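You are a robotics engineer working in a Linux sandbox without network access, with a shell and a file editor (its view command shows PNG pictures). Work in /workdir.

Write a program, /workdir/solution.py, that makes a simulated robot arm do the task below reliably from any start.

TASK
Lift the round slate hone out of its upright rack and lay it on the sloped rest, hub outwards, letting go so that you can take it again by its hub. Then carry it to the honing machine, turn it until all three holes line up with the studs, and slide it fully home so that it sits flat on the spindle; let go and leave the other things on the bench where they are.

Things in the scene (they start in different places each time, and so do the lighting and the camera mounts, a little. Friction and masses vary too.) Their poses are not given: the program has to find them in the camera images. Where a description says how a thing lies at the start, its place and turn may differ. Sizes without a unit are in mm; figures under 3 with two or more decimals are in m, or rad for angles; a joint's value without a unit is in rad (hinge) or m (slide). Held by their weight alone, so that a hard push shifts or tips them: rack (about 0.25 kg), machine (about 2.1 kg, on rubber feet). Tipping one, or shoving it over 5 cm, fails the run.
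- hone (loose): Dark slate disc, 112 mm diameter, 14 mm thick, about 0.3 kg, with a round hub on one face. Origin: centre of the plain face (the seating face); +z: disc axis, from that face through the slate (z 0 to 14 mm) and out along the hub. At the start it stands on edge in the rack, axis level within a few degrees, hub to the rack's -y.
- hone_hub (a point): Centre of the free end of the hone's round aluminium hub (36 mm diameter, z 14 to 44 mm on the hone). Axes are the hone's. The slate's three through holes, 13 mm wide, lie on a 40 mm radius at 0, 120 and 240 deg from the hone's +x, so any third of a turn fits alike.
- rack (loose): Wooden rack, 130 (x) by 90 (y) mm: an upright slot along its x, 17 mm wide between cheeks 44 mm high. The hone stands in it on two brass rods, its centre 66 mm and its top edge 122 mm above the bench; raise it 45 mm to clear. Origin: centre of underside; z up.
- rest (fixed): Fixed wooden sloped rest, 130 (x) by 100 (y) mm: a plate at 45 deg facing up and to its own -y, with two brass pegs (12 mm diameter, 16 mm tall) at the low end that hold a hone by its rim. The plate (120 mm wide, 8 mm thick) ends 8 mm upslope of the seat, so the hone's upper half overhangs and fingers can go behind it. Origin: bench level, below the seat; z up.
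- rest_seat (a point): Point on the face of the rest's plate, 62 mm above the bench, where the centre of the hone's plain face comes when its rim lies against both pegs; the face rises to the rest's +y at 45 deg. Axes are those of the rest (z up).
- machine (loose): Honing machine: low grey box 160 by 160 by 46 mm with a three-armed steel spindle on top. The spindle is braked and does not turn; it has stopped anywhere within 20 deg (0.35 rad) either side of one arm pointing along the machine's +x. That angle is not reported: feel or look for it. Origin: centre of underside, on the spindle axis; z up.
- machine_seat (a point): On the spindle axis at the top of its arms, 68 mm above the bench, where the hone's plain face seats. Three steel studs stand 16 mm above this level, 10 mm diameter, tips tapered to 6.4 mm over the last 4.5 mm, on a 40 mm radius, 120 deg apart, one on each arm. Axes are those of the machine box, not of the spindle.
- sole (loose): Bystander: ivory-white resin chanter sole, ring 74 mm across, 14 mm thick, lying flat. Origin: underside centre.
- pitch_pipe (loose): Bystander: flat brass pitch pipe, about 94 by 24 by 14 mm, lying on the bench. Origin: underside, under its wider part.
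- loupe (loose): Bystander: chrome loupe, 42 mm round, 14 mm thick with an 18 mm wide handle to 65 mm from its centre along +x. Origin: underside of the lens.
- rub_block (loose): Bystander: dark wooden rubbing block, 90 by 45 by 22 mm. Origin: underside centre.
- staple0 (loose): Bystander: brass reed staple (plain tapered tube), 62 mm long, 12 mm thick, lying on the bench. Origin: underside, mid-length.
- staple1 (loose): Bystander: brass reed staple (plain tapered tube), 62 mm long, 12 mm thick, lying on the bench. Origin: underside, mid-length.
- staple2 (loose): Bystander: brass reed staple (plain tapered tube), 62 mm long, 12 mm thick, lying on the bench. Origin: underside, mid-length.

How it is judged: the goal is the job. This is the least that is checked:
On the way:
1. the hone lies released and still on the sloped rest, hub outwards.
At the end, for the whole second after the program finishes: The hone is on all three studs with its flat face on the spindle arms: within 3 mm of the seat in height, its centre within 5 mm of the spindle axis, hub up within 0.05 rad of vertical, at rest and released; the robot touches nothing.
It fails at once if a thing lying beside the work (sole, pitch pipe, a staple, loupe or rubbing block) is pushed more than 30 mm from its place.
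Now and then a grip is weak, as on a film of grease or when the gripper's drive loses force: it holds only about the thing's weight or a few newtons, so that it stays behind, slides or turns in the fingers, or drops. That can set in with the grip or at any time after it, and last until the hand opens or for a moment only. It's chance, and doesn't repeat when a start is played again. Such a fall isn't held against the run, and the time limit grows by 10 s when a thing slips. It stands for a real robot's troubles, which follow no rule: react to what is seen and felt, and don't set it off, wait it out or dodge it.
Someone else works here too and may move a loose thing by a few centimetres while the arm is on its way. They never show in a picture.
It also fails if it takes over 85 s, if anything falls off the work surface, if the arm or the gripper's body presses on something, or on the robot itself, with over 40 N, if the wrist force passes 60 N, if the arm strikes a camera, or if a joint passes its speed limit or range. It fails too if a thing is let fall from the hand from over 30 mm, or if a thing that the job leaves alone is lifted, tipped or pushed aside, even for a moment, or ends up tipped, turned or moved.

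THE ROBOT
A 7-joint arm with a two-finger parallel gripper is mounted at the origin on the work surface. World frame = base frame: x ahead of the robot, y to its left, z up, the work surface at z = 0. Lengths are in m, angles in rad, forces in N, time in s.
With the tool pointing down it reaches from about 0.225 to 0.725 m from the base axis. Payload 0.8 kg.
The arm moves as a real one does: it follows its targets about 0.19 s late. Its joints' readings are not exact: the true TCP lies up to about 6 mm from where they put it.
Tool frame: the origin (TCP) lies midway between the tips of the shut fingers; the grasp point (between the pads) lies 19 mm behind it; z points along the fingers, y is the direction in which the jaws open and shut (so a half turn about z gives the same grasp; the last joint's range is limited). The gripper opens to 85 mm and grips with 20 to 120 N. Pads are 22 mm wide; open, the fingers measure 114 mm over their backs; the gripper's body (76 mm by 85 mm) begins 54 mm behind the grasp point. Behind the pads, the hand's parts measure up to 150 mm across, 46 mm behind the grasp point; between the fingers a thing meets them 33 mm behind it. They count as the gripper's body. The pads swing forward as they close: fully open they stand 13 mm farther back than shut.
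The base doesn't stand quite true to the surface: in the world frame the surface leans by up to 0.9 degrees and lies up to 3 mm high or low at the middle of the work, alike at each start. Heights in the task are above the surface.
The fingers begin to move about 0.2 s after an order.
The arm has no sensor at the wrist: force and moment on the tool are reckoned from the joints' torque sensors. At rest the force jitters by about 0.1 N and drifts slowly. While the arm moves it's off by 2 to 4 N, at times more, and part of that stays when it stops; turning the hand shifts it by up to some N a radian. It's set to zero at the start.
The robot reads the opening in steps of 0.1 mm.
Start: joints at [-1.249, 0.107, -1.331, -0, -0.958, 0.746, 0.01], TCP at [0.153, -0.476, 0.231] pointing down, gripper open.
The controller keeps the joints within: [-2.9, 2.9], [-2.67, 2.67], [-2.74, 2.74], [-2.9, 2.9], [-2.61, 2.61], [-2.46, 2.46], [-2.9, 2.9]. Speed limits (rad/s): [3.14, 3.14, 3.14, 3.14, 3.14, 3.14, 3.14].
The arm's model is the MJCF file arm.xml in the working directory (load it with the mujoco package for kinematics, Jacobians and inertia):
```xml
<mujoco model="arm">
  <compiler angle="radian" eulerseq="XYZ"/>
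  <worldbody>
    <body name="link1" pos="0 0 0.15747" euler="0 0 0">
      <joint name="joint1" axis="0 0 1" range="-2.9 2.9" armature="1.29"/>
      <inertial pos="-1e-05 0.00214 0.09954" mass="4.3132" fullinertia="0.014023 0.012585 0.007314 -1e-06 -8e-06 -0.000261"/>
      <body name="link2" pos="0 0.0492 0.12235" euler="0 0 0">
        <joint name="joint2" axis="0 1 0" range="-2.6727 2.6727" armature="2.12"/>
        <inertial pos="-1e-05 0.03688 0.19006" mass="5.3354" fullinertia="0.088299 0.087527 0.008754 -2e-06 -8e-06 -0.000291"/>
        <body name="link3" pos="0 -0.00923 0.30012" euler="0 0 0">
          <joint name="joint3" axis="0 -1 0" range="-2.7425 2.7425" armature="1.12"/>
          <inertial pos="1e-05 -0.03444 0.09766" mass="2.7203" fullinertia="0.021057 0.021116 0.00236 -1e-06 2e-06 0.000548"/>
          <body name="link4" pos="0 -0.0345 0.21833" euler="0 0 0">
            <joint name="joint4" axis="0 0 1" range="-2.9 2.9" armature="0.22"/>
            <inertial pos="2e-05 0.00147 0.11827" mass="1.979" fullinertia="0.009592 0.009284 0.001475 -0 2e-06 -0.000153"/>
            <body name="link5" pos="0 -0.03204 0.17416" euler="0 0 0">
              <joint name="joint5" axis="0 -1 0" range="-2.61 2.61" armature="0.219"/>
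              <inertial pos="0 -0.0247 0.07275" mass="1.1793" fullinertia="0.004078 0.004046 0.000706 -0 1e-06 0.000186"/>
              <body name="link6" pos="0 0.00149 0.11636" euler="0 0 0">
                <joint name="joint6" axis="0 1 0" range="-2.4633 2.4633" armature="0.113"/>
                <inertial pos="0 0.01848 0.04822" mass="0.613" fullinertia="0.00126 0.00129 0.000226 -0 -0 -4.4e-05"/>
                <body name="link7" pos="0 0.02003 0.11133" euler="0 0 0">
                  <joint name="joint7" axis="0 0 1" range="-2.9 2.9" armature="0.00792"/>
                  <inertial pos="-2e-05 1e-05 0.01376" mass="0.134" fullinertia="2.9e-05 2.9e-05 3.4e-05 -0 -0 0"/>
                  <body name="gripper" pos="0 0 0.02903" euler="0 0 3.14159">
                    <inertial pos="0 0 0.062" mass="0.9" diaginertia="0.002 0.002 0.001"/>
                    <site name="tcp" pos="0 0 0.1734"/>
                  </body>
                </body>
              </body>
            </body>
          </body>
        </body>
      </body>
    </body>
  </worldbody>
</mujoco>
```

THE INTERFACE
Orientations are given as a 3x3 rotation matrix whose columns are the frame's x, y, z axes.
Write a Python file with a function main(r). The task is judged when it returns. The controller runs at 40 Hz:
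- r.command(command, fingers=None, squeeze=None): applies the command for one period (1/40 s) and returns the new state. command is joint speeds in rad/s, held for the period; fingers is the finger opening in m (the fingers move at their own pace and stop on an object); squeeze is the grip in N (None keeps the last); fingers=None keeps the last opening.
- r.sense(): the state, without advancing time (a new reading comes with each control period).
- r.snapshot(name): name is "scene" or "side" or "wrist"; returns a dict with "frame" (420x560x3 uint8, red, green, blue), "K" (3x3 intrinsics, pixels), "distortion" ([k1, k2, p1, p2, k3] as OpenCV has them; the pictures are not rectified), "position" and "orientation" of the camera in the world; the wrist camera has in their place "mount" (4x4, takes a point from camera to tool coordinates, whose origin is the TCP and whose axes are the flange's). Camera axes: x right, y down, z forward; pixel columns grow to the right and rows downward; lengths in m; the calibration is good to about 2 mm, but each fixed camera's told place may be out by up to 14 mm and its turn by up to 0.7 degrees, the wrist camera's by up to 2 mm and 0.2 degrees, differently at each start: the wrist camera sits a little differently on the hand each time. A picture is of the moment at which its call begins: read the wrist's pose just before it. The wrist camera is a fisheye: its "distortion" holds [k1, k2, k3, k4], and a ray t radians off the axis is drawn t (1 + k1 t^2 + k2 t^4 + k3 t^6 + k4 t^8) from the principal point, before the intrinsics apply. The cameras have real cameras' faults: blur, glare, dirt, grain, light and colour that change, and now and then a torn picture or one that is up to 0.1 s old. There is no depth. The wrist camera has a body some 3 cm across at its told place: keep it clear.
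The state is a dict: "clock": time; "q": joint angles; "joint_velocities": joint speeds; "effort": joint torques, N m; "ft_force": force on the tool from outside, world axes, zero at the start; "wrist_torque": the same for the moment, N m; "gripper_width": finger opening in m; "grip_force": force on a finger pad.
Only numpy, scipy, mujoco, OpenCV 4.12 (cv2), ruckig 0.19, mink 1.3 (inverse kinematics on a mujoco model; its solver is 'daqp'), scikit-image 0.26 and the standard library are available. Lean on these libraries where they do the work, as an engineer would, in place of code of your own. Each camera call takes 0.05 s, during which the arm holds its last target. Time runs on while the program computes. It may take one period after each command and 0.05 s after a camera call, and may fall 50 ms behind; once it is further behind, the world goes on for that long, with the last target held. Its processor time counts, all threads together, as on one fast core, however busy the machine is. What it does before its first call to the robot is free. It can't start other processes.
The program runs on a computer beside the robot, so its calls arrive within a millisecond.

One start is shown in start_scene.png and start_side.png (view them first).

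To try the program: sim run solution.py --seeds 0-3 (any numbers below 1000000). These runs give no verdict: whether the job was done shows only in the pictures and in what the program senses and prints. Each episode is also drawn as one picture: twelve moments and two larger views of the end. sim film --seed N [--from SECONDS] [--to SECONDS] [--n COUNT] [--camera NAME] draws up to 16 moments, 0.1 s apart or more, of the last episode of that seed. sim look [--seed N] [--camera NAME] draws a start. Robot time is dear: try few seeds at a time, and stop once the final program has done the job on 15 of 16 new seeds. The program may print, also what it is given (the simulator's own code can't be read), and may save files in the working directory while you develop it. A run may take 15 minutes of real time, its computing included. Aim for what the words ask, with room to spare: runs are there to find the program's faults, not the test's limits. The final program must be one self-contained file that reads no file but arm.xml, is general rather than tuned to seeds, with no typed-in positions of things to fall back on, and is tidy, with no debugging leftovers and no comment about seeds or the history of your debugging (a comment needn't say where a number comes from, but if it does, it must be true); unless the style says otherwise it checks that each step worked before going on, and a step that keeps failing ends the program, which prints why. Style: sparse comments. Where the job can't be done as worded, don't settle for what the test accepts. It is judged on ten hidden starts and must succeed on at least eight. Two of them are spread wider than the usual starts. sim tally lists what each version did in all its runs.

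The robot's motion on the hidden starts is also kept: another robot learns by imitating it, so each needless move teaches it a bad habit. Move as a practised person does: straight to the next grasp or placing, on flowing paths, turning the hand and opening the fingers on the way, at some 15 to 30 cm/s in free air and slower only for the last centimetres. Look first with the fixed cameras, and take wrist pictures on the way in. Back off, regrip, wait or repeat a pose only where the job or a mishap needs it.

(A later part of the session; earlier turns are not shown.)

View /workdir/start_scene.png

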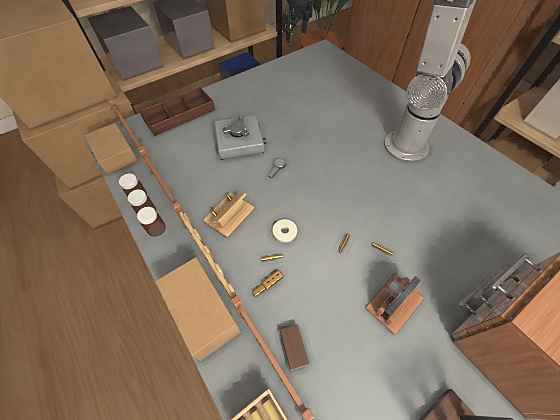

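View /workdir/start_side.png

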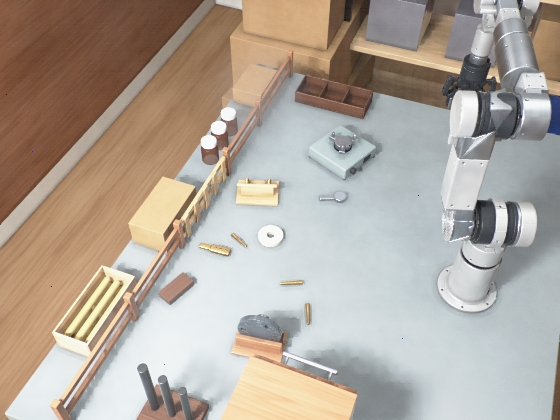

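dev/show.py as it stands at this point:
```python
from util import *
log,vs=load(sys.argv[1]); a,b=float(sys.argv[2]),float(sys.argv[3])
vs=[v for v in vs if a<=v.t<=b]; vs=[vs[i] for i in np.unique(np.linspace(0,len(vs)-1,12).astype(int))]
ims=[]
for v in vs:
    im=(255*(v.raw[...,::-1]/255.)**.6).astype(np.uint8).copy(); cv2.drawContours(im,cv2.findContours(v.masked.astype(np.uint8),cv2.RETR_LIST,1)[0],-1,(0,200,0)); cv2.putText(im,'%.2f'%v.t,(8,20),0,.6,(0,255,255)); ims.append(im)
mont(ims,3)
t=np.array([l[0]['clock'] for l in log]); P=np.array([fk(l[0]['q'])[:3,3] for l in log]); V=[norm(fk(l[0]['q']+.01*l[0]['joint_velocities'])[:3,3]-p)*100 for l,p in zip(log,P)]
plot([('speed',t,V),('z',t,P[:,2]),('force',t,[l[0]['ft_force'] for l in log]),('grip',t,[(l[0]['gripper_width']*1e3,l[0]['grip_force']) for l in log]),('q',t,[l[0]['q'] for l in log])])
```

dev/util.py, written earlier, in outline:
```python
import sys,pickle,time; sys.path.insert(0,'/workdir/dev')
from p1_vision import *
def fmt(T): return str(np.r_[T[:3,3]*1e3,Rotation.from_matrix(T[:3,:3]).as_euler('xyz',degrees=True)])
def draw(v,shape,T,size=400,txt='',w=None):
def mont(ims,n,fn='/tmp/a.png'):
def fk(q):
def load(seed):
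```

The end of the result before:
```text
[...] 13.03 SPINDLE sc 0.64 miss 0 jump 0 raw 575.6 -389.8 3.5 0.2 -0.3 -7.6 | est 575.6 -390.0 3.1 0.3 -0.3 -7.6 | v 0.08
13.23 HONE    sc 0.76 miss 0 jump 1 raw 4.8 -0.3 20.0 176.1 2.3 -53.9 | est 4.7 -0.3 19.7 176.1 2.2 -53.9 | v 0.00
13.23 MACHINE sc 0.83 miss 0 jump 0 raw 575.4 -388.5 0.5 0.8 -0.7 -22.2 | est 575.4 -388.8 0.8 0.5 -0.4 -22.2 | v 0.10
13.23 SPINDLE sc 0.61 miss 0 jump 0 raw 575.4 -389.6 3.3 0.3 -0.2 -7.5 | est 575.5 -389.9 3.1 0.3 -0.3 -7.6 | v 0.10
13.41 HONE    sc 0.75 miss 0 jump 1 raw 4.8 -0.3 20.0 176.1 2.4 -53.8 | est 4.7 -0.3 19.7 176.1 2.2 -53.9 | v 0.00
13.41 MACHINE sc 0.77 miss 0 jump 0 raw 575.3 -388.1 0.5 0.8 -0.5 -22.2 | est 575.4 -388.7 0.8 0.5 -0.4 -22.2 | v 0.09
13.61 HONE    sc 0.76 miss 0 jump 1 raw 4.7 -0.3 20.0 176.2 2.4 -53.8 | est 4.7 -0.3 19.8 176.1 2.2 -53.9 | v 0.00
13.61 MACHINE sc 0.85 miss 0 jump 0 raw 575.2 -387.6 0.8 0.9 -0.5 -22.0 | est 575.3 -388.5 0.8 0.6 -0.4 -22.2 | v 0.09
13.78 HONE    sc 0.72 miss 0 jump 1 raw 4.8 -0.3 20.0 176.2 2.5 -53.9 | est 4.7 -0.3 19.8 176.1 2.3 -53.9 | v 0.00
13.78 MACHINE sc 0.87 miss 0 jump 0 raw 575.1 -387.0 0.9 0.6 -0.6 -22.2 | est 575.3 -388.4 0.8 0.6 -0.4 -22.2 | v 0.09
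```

```bash
cd /workdir; export OMP_NUM_THREADS=1; python3 dev/show.py 0 10 12.6; cp /tmp/a.png /tmp/c.png; cat > dev/ends.py <<'E'
from util import *
ims=[]
for s in sys.argv[1:]:
    log,pics=pickle.load(open(f'/workdir/data/run{s}.pkl','rb')); c=[c for n,_,c in pics if n=='wrist'][-1]
    f=c['frame'][145:295,215:365,::-1].astype(float); f=(255*(f/np.percentile(f,98)).clip(0,1)**.6).astype(np.uint8); f=cv2.resize(f,(400,400),interpolation=cv2.INTER_CUBIC); cv2.putText(f,s,(5,20),0,.7,(0,255,255)); ims.append(f)
mont(ims,4)
E
python3 dev/ends.py 0 1 2 3; for i in 1 2 3; do echo; grep -E "SPIN|MACH|RACK" data/run$i.log; grep HONE data/run$i.log | sed -n '1p;5p;$p'; done; sim tally
```

View /tmp/a.png

View /tmp/b.png

View /tmp/c.png

```text

2.11 MACHINE sc 0.56 miss 0 jump 0 raw 640.9 -268.8 8.8 -0.1 0.1 -3.2 | est 643.5 -268.8 5.2 0.0 -0.0 -3.2 | v 0.28
3.33 RACK    sc 0.61 miss 0 jump 0 raw 467.6 393.4 4.3 -0.6 -0.7 11.5 | est 467.7 391.5 4.0 -0.1 -0.1 11.3 | v 0.27
3.61 RACK    sc 0.62 miss 0 jump 0 raw 466.8 390.4 4.5 -0.0 -0.8 12.8 | est 467.1 391.1 4.2 -0.1 -0.2 12.0 | v 0.28
3.88 RACK    sc 0.58 miss 0 jump 0 raw 466.1 389.8 4.2 0.1 -0.6 12.4 | est 466.6 390.9 4.2 -0.0 -0.2 12.2 | v 0.27
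4.16 RACK    sc 0.44 miss 0 jump 0 raw 467.9 392.3 8.6 0.1 -0.6 10.6 | est 467.2 391.7 5.6 -0.0 -0.3 11.6 | v 0.20
4.43 RACK    sc 0.56 miss 0 jump 0 raw 467.7 393.1 5.7 0.6 -0.5 10.1 | est 467.5 392.6 5.7 0.2 -0.3 10.9 | v 0.07
11.93 MACHINE sc 0.67 miss 0 jump 0 raw 652.5 -322.8 5.2 0.0 -0.0 -11.2 | est 643.0 -275.4 5.2 0.0 -0.0 -4.0 | v 0.03
12.21 MACHINE sc 0.52 miss 0 jump 0 raw 644.0 -275.4 4.2 0.0 -0.0 -4.0 | est 643.1 -275.4 4.8 0.0 -0.0 -4.0 | v 0.09
12.48 MACHINE sc 0.30 miss 1 jump 0 raw 634.1 -329.4 4.8 0.0 -0.0 -16.0 | est 643.1 -275.4 4.8 0.0 -0.0 -4.0 | v 0.11
12.76 MACHINE sc 0.00 miss 2 jump 0 raw 634.1 -329.4 4.8 0.0 -0.0 -16.0 | est 643.1 -275.4 4.8 0.0 -0.0 -4.0 | v 0.15
13.03 MACHINE sc 0.39 miss 0 jump 0 raw 645.7 -281.7 6.9 0.0 -0.1 -1.9 | est 645.6 -279.2 6.0 0.0 -0.0 -3.1 | v 0.15
13.31 MACHINE sc 0.49 miss 0 jump 0 raw 645.5 -275.7 7.7 0.3 0.4 -2.5 | est 645.5 -277.6 7.3 0.1 0.0 -2.9 | v 0.21
13.58 MACHINE sc 0.65 miss 0 jump 0 raw 650.6 -273.1 4.3 0.2 -0.6 -1.3 | est 647.8 -272.2 4.8 0.2 -0.1 -2.0 | v 0.21
13.86 MACHINE sc 0.68 miss 0 jump 0 raw 647.2 -270.2 5.0 0.6 -1.0 -2.4 | est 647.8 -271.2 4.9 0.3 -0.4 -2.2 | v 0.14
14.08 MACHINE sc 0.75 miss 0 jump 0 raw 647.2 -270.2 3.0 0.6 -1.2 -2.5 | est 647.7 -270.7 4.0 0.4 -0.7 -2.3 | v 0.09
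14.08 SPINDLE sc 0.55 miss 0 jump 0 raw 644.9 -270.4 7.9 0.5 -0.6 -17.5 | est 645.7 -270.8 6.7 0.6 -0.5 -17.5 | v 0.09
14.26 MACHINE sc 0.78 miss 0 jump 0 raw 646.8 -270.2 2.2 0.5 -1.1 -2.4 | est 647.0 -270.4 3.3 0.5 -0.8 -2.4 | v 0.06
14.26 SPINDLE sc 0.53 miss 0 jump 0 raw 644.7 -270.3 7.7 0.5 -0.6 -17.6 | est 645.0 -270.5 7.1 0.6 -0.6 -17.5 | v 0.06
14.43 MACHINE sc 0.81 miss 0 jump 0 raw 646.4 -270.2 2.0 0.5 -1.0 -2.5 | est 646.7 -270.3 2.9 0.5 -0.8 -2.4 | v 0.06
14.43 SPINDLE sc 0.58 miss 0 jump 0 raw 644.4 -270.2 7.8 0.5 -0.5 -17.6 | est 644.7 -270.3 7.3 0.6 -0.6 -17.6 | v 0.06
14.61 MACHINE sc 0.84 miss 0 jump 0 raw 646.4 -270.0 1.7 0.6 -0.9 -2.6 | est 646.6 -270.2 2.7 0.5 -0.9 -2.5 | v 0.07
14.61 SPINDLE sc 0.61 miss 0 jump 0 raw 644.3 -270.3 8.3 0.5 -0.5 -17.6 | est 644.6 -270.3 7.5 0.6 -0.6 -17.6 | v 0.07
14.78 MACHINE sc 0.84 miss 0 jump 0 raw 646.2 -269.9 1.3 0.6 -0.8 -2.6 | est 646.5 -270.1 2.5 0.5 -0.9 -2.5 | v 0.09
14.78 SPINDLE sc 0.53 miss 0 jump 0 raw 644.3 -270.4 8.6 0.6 -0.5 -17.7 | est 644.5 -270.3 7.7 0.6 -0.6 -17.6 | v 0.09
14.98 MACHINE sc 0.79 miss 0 jump 0 raw 646.0 -269.5 1.2 0.7 -0.9 -2.7 | est 646.4 -270.1 2.3 0.6 -0.9 -2.5 | v 0.10
15.16 MACHINE sc 0.79 miss 0 jump 0 raw 645.8 -269.3 1.3 0.4 -1.0 -2.7 | est 646.3 -270.0 2.2 0.5 -0.9 -2.5 | v 0.09
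15.36 MACHINE sc 0.76 miss 0 jump 0 raw 645.4 -268.7 2.0 0.5 -1.0 -2.7 | est 646.1 -269.8 2.2 0.5 -0.9 -2.6 | v 0.09
11.66 HONE    sc 0.76 miss 0 jump 0 raw 0.4 -2.7 18.2 179.1 0.2 -62.9 | est 0.3 -2.7 18.1 179.4 0.1 -62.9 | v 0.00
12.76 HONE    sc 0.78 miss 0 jump 0 raw 0.6 -2.5 17.3 179.5 0.5 -62.8 | est 0.4 -2.6 17.7 179.4 -0.0 -62.9 | v 0.00
15.36 HONE    sc 0.69 miss 0 jump 0 raw 0.8 -2.4 17.5 179.2 -0.6 -63.4 | est 0.6 -2.5 17.6 179.3 -0.1 -63.0 | v 0.00

2.53 MACHINE sc 0.71 miss 0 jump 0 raw 582.3 -205.3 4.1 -0.8 -0.1 9.8 | est 584.6 -201.2 3.6 -0.1 -0.0 9.9 | v 0.27
3.08 RACK    sc 0.48 miss 0 jump 0 raw 600.6 230.7 5.6 -0.5 0.2 2.8 | est 601.2 233.5 4.5 -0.1 0.0 2.7 | v 0.27
3.36 RACK    sc 0.45 miss 0 jump 0 raw 602.0 231.0 8.2 -0.4 -0.6 2.2 | est 601.7 232.4 6.2 -0.1 -0.0 2.5 | v 0.25
3.63 RACK    sc 0.39 miss 1 jump 0 raw 602.1 232.2 6.5 -0.1 -0.3 2.6 | est 601.7 232.4 6.2 -0.1 -0.0 2.5 | v 0.26
3.78 RACK    sc 0.50 miss 0 jump 0 raw 601.8 231.1 9.7 0.5 -0.5 3.1 | est 601.9 231.9 7.7 0.0 -0.1 2.8 | v 0.21
4.08 RACK    sc 0.62 miss 0 jump 0 raw 601.9 230.8 9.2 0.7 -0.7 2.6 | est 601.9 231.2 8.4 0.3 -0.3 2.7 | v 0.12
4.36 RACK    sc 0.71 miss 0 jump 0 raw 602.1 231.0 9.0 1.3 -1.0 2.6 | est 601.9 230.9 8.7 0.6 -0.4 2.6 | v 0.09
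11.13 MACHINE sc 0.51 miss 0 jump 0 raw 585.3 -209.6 3.3 -0.1 0.0 9.8 | est 585.2 -209.3 3.9 -0.0 0.0 9.9 | v 0.02
11.41 MACHINE sc 0.57 miss 0 jump 0 raw 582.8 -210.0 3.8 -0.3 -0.0 9.6 | est 583.6 -209.6 4.0 -0.1 0.0 9.9 | v 0.12
11.68 MACHINE sc 0.51 miss 0 jump 0 raw 582.7 -211.0 2.2 -0.8 0.2 8.8 | est 583.0 -210.3 3.1 -0.2 0.0 9.6 | v 0.10
11.96 MACHINE sc 0.38 miss 0 jump 0 raw 581.0 -207.2 3.3 -0.4 0.1 8.5 | est 583.1 -209.7 4.2 -0.3 0.0 9.5 | v 0.12
12.23 MACHINE sc 0.49 miss 0 jump 0 raw 582.1 -208.2 3.7 -0.8 -0.5 9.8 | est 582.8 -209.4 4.1 -0.4 -0.0 9.6 | v 0.14
12.51 MACHINE sc 0.59 miss 1 jump 0 raw 597.6 -219.7 3.2 -1.3 -0.2 8.6 | est 582.8 -209.4 4.1 -0.4 -0.0 9.6 | v 0.14
12.68 MACHINE sc 0.69 miss 0 jump 1 raw 597.7 -218.5 2.8 -0.3 -0.5 9.2 | est 597.6 -218.7 2.8 -0.6 -0.4 9.0 | v 0.08
12.68 SPINDLE sc 0.54 miss 0 jump 0 raw 598.3 -219.3 4.9 -0.7 -0.2 27.8 | est 598.2 -219.4 4.3 -0.7 -0.2 27.8 | v 0.08
12.86 MACHINE sc 0.67 miss 0 jump 1 raw 597.9 -218.0 3.1 -0.3 -0.6 9.4 | est 597.7 -218.2 2.9 -0.5 -0.5 9.2 | v 0.10
12.86 SPINDLE sc 0.57 miss 0 jump 0 raw 598.3 -219.5 4.5 -0.7 -0.2 27.8 | est 598.2 -219.4 4.4 -0.7 -0.2 27.8 | v 0.10
13.03 MACHINE sc 0.67 miss 0 jump 1 raw 597.8 -219.2 1.3 -0.2 -0.5 9.1 | est 597.8 -218.4 2.5 -0.4 -0.5 9.2 | v 0.09
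13.03 SPINDLE sc 0.65 miss 0 jump 0 raw 597.8 -220.1 3.0 -0.8 -0.1 27.9 | est 598.1 -219.6 4.0 -0.7 -0.2 27.8 | v 0.09
13.23 MACHINE sc 0.74 miss 0 jump 1 raw 597.6 -219.0 0.9 0.1 -0.6 9.1 | est 597.7 -218.5 2.2 -0.3 -0.5 9.2 | v 0.07
13.23 SPINDLE sc 0.64 miss 0 jump 0 raw 597.6 -220.1 2.0 -0.7 -0.1 27.7 | est 598.0 -219.7 3.6 -0.7 -0.2 27.8 | v 0.07
13.41 MACHINE sc 0.77 miss 0 jump 1 raw 597.6 -218.3 1.3 0.1 -0.8 9.2 | est 597.7 -218.5 2.0 -0.2 -0.6 9.2 | v 0.09
13.41 SPINDLE sc 0.50 miss 0 jump 0 raw 597.3 -220.3 1.5 -0.7 -0.1 27.5 | est 597.9 -219.8 3.3 -0.7 -0.2 27.8 | v 0.09
13.61 MACHINE sc 0.81 miss 0 jump 1 raw 597.4 -217.9 1.3 0.1 -0.8 9.3 | est 597.7 -218.4 1.9 -0.2 -0.6 9.3 | v 0.10
13.78 MACHINE sc 0.84 miss 0 jump 1 raw 597.2 -217.2 1.0 -0.0 -1.0 9.2 | est 597.6 -218.2 1.8 -0.1 -0.7 9.3 | v 0.09
13.98 MACHINE sc 0.79 miss 0 jump 1 raw 596.9 -216.6 0.7 -0.0 -0.9 9.2 | est 597.4 -218.0 1.6 -0.1 -0.7 9.2 | v 0.09
10.86 HONE    sc 0.49 miss 0 jump 0 raw -0.2 -0.3 16.4 179.3 0.2 -44.8 | est -0.3 -0.3 16.5 179.6 0.2 -44.7 | v 0.00
11.96 HONE    sc 0.72 miss 0 jump 0 raw 0.0 -0.5 17.4 178.8 0.4 -44.7 | est -0.1 -0.4 17.0 179.2 0.4 -44.5 | v 0.00
13.98 HONE    sc 0.80 miss 0 jump 0 raw -0.1 -0.5 16.9 180.0 -0.2 -44.6 | est -0.1 -0.6 17.0 179.6 -0.2 -44.5 | v 0.00

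2.39 MACHINE sc 0.62 miss 0 jump 0 raw 468.7 -144.1 4.3 0.4 -0.3 31.7 | est 468.0 -147.4 4.1 0.0 -0.0 31.4 | v 0.27
2.77 RACK    sc 0.66 miss 0 jump 0 raw 535.5 178.6 4.9 -0.3 -0.4 -19.1 | est 535.5 178.6 4.3 -0.0 -0.0 -19.2 | v 0.27
3.04 RACK    sc 0.57 miss 0 jump 0 raw 534.7 177.2 4.5 -0.1 -0.4 -19.2 | est 535.1 178.0 4.4 -0.1 -0.1 -19.2 | v 0.27
3.32 RACK    sc 0.47 miss 0 jump 0 raw 534.7 174.2 7.8 -0.4 -0.9 -20.1 | est 535.0 176.7 5.6 -0.1 -0.2 -19.5 | v 0.27
3.59 RACK    sc 0.30 miss 1 jump 0 raw 536.4 177.4 13.7 0.1 -0.9 -16.7 | est 535.0 176.7 5.6 -0.1 -0.2 -19.5 | v 0.20
3.74 RACK    sc 0.52 miss 0 jump 0 raw 535.8 180.0 8.2 2.0 -0.8 -18.6 | est 535.4 179.1 6.8 0.6 -0.4 -19.0 | v 0.12
4.02 RACK    sc 0.68 miss 0 jump 0 raw 539.9 178.7 13.9 0.8 -0.1 -17.8 | est 536.1 178.9 8.1 0.6 -0.3 -18.7 | v 0.08
11.19 MACHINE sc 0.48 miss 0 jump 0 raw 470.3 -154.7 5.2 -0.1 -0.6 31.5 | est 468.7 -153.6 3.8 -0.1 -0.5 31.5 | v 0.01
11.47 MACHINE sc 0.43 miss 0 jump 0 raw 469.5 -154.7 5.6 -0.1 -0.9 31.0 | est 468.9 -154.0 4.2 -0.1 -0.7 31.3 | v 0.12
11.74 MACHINE sc 0.48 miss 0 jump 0 raw 471.3 -151.8 3.2 -0.2 -0.9 31.3 | est 470.1 -154.4 4.8 -0.2 -0.7 31.5 | v 0.11
12.02 MACHINE sc 0.40 miss 0 jump 0 raw 464.9 -152.3 5.7 0.1 -0.3 32.4 | est 466.7 -152.6 4.1 -0.2 -0.6 31.5 | v 0.16
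12.29 MACHINE sc 0.57 miss 0 jump 0 raw 470.6 -146.4 4.6 -0.4 -0.6 32.0 | est 468.7 -151.3 4.8 -0.4 -0.5 32.0 | v 0.13
12.49 MACHINE sc 0.73 miss 0 jump 0 raw 468.5 -146.3 0.9 -0.1 -0.7 31.9 | est 468.5 -148.4 2.5 -0.3 -0.7 31.9 | v 0.07
12.49 SPINDLE sc 0.54 miss 0 jump 0 raw 468.6 -147.3 2.7 -0.2 -0.7 22.4 | est 468.5 -147.5 2.6 -0.2 -0.7 22.4 | v 0.07
12.67 MACHINE sc 0.73 miss 0 jump 0 raw 468.4 -145.9 0.3 0.1 -1.0 31.7 | est 468.5 -146.8 1.5 -0.1 -0.8 31.8 | v 0.07
12.67 SPINDLE sc 0.56 miss 0 jump 0 raw 468.7 -147.0 3.3 -0.2 -0.6 22.6 | est 468.6 -147.2 2.9 -0.2 -0.7 22.5 | v 0.07
12.84 MACHINE sc 0.72 miss 0 jump 0 raw 468.5 -145.7 0.5 0.1 -1.1 31.8 | est 468.5 -146.3 1.2 -0.1 -0.9 31.8 | v 0.05
12.84 SPINDLE sc 0.59 miss 0 jump 0 raw 468.8 -146.9 3.7 -0.2 -0.6 22.7 | est 468.7 -147.1 3.1 -0.2 -0.7 22.6 | v 0.05
13.02 MACHINE sc 0.72 miss 0 jump 0 raw 468.6 -145.6 0.4 0.1 -1.2 31.9 | est 468.5 -146.1 1.0 -0.0 -0.9 31.8 | v 0.05
13.02 SPINDLE sc 0.57 miss 0 jump 0 raw 469.0 -146.8 3.7 -0.2 -0.6 22.7 | est 468.8 -147.0 3.3 -0.2 -0.7 22.6 | v 0.05
13.19 MACHINE sc 0.73 miss 0 jump 0 raw 468.3 -145.7 -0.0 0.5 -1.1 31.6 | est 468.5 -146.1 0.8 0.0 -1.0 31.8 | v 0.09
13.19 SPINDLE sc 0.61 miss 0 jump 0 raw 469.2 -146.8 3.8 -0.2 -0.6 21.8 | est 468.8 -147.0 3.4 -0.2 -0.7 22.5 | v 0.09
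13.39 MACHINE sc 0.76 miss 0 jump 0 raw 468.5 -145.2 0.4 0.4 -1.4 31.8 | est 468.5 -145.9 0.8 0.1 -1.0 31.8 | v 0.09
13.57 MACHINE sc 0.79 miss 0 jump 0 raw 469.4 -144.6 0.3 0.0 -1.3 31.7 | est 468.5 -145.8 0.7 0.1 -1.0 31.8 | v 0.09
13.77 MACHINE sc 0.84 miss 0 jump 0 raw 469.6 -144.2 0.7 -0.0 -1.1 31.7 | est 468.6 -145.6 0.7 0.1 -1.0 31.8 | v 0.10
10.92 HONE    sc 0.63 miss 0 jump 0 raw 0.4 -0.9 17.4 179.1 -0.1 -131.9 | est 0.4 -0.9 17.3 179.4 -0.0 -131.9 | v 0.00
12.02 HONE    sc 0.79 miss 0 jump 0 raw 0.3 -0.8 16.5 180.0 0.7 -132.6 | est 0.3 -0.9 17.1 179.4 0.2 -132.1 | v 0.00
13.77 HONE    sc 0.73 miss 0 jump 0 raw 0.3 -0.8 16.5 179.9 -0.1 -132.2 | est 0.2 -0.8 16.6 179.9 0.2 -132.0 | v 0.00
version 1, dev/grab.py: 4 runs, on seeds 0-3; peak wrist force 0 N, highest fall 0 mm, largest shift of a thing to be left alone 0 mm
version 2, dev/grab.py: 12 runs, on seeds 4-15; peak wrist force 0 N, highest fall 0 mm, largest shift of a thing to be left alone 0 mm
version 3, dev/tour.py: 1 runs, on seeds 3; peak wrist force 1 N, highest fall 0 mm, largest shift of a thing to be left alone 0 mm
version 4, dev/trial.py: 1 runs, on seeds 3; peak wrist force 5 N, highest fall 3 mm, largest shift of a thing to be left alone 1 mm
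version 5, dev/trial.py: 4 runs, on seeds 0-3; peak wrist force 15 N, highest fall 0 mm, largest shift of a thing to be left alone 2 mm
The program as it stands hasn't run.
```

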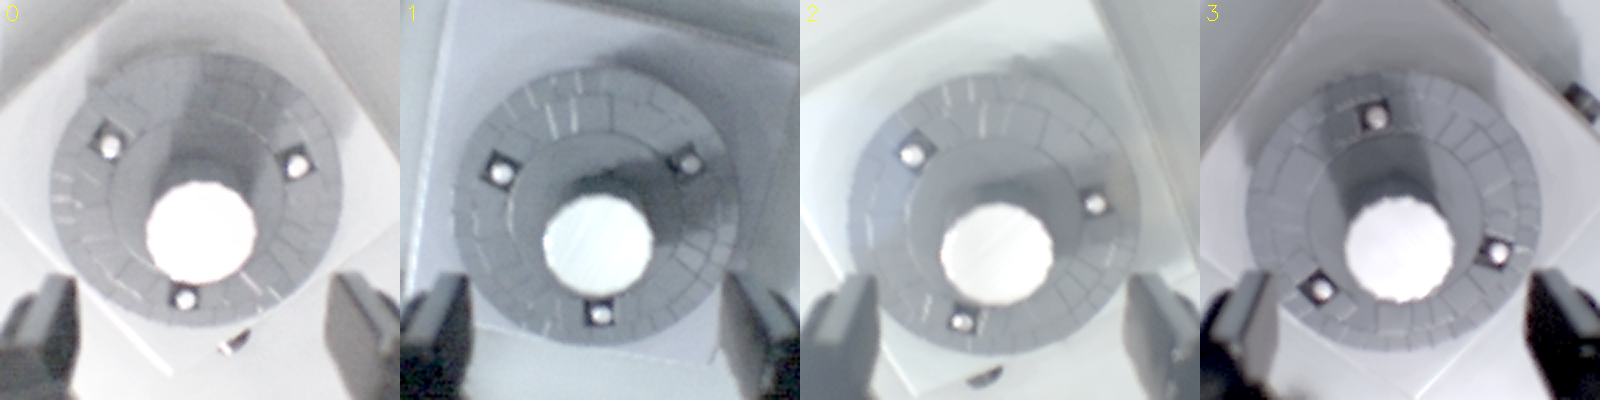

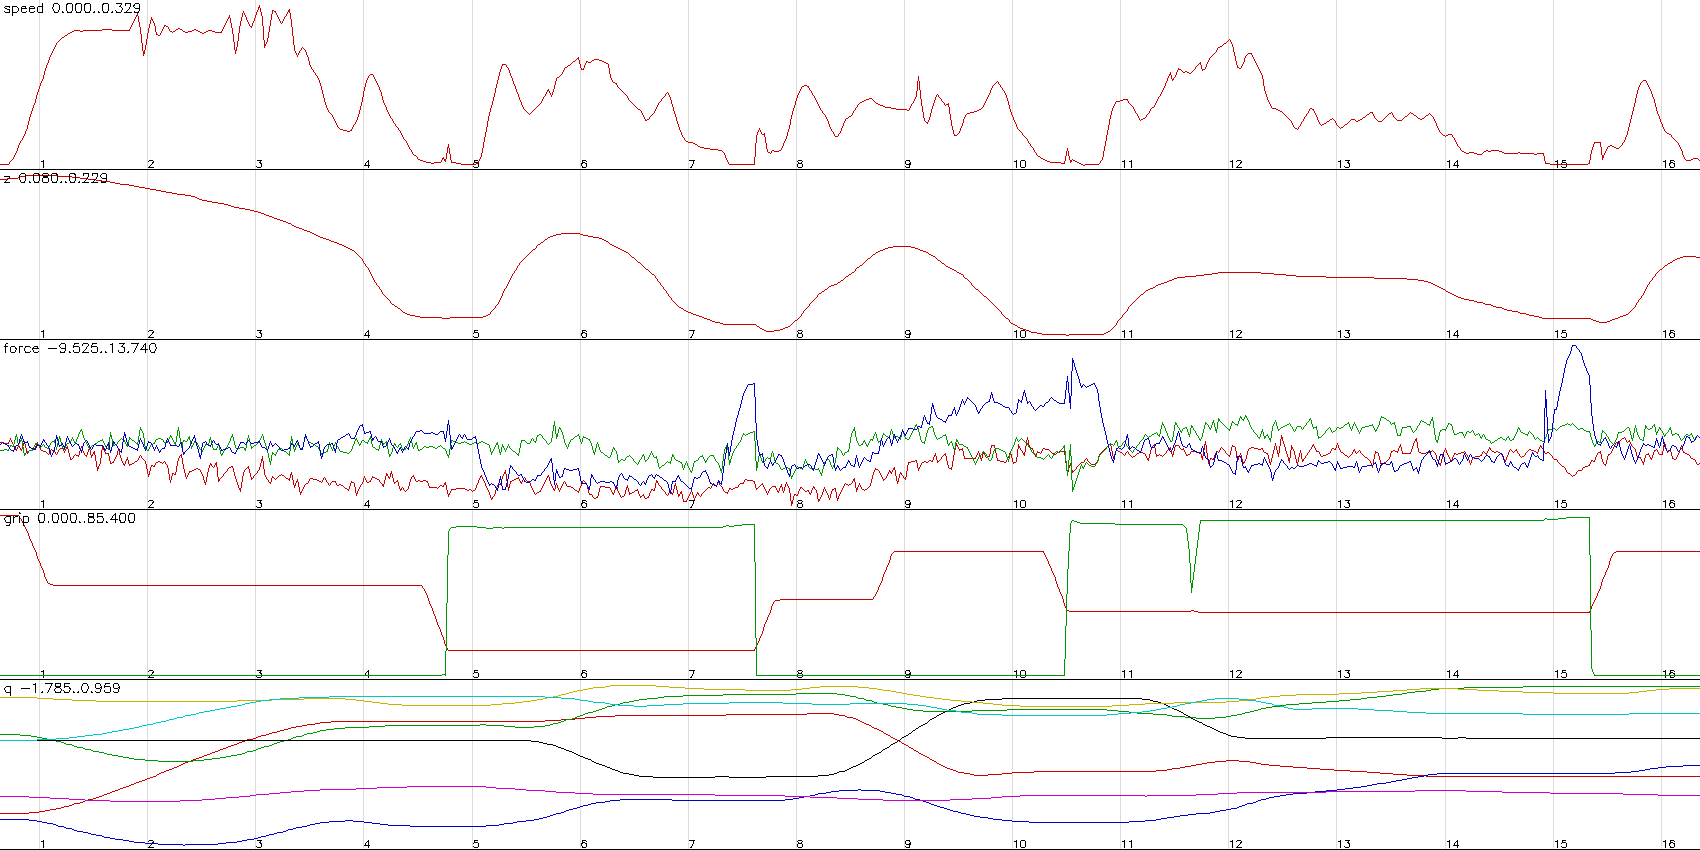

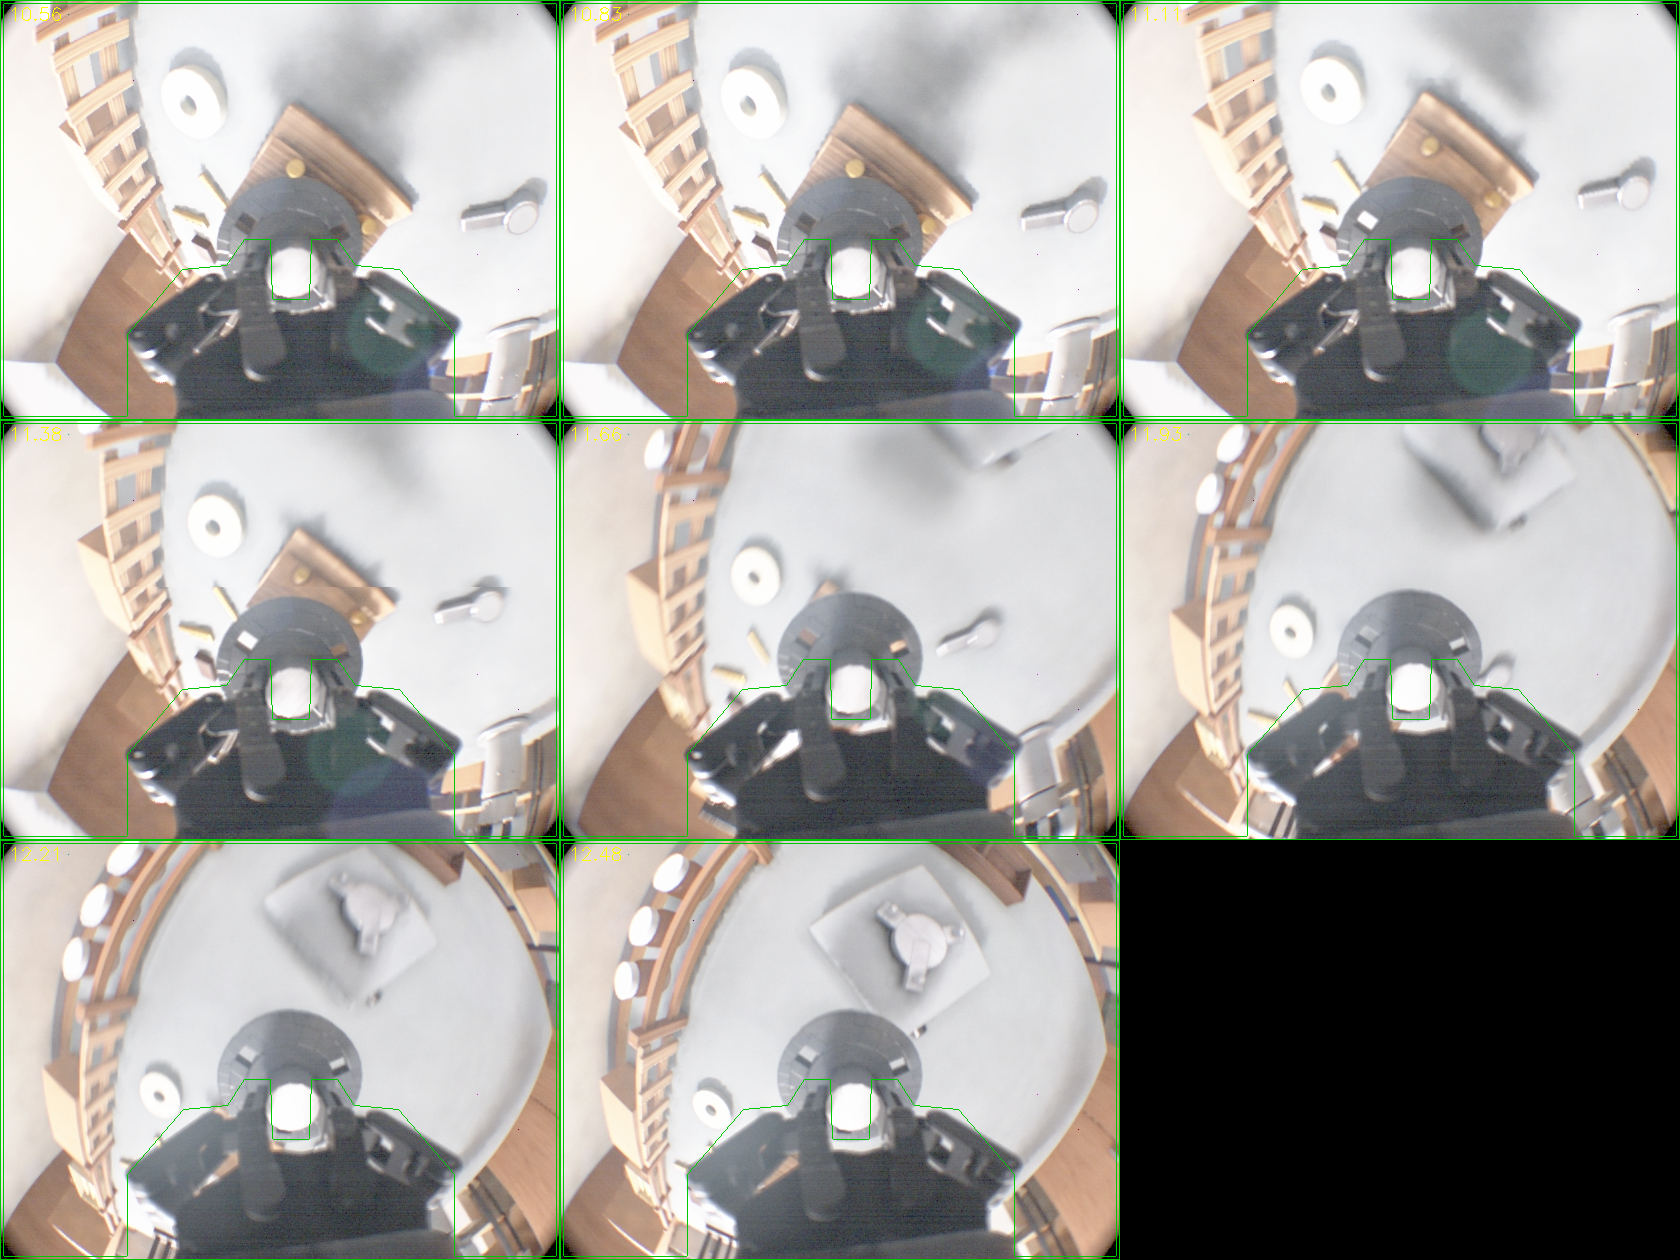

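```bash
cd /workdir; export OMP_NUM_THREADS=1 OPENBLAS_NUM_THREADS=1; cat > dev/t4.py <<'E'
from util import *
import re
ims=[]
for seed in sys.argv[2:]:
    log,vs=load(seed); L=[l for l in open(f'data/run{seed}.log') if sys.argv[1] in l][-4:]
    for l in L:
        t=float(l.split()[0]); v=min(vs,key=lambda v:abs(v.t-t)); x=np.array(l.split('raw')[1].split('|')[0].split(),float)
        T=pose(x[:3]*MM,Rotation.from_euler('xyz',x[3:],degrees=True).as_rotvec()); ims.append(draw(v,globals()[sys.argv[1]],T,400,seed+' '+l[:22]+str(x[:3])))
mont(ims,4)
E
python3 dev/t4.py RACK 0 1 2 3
```

View /tmp/a.png

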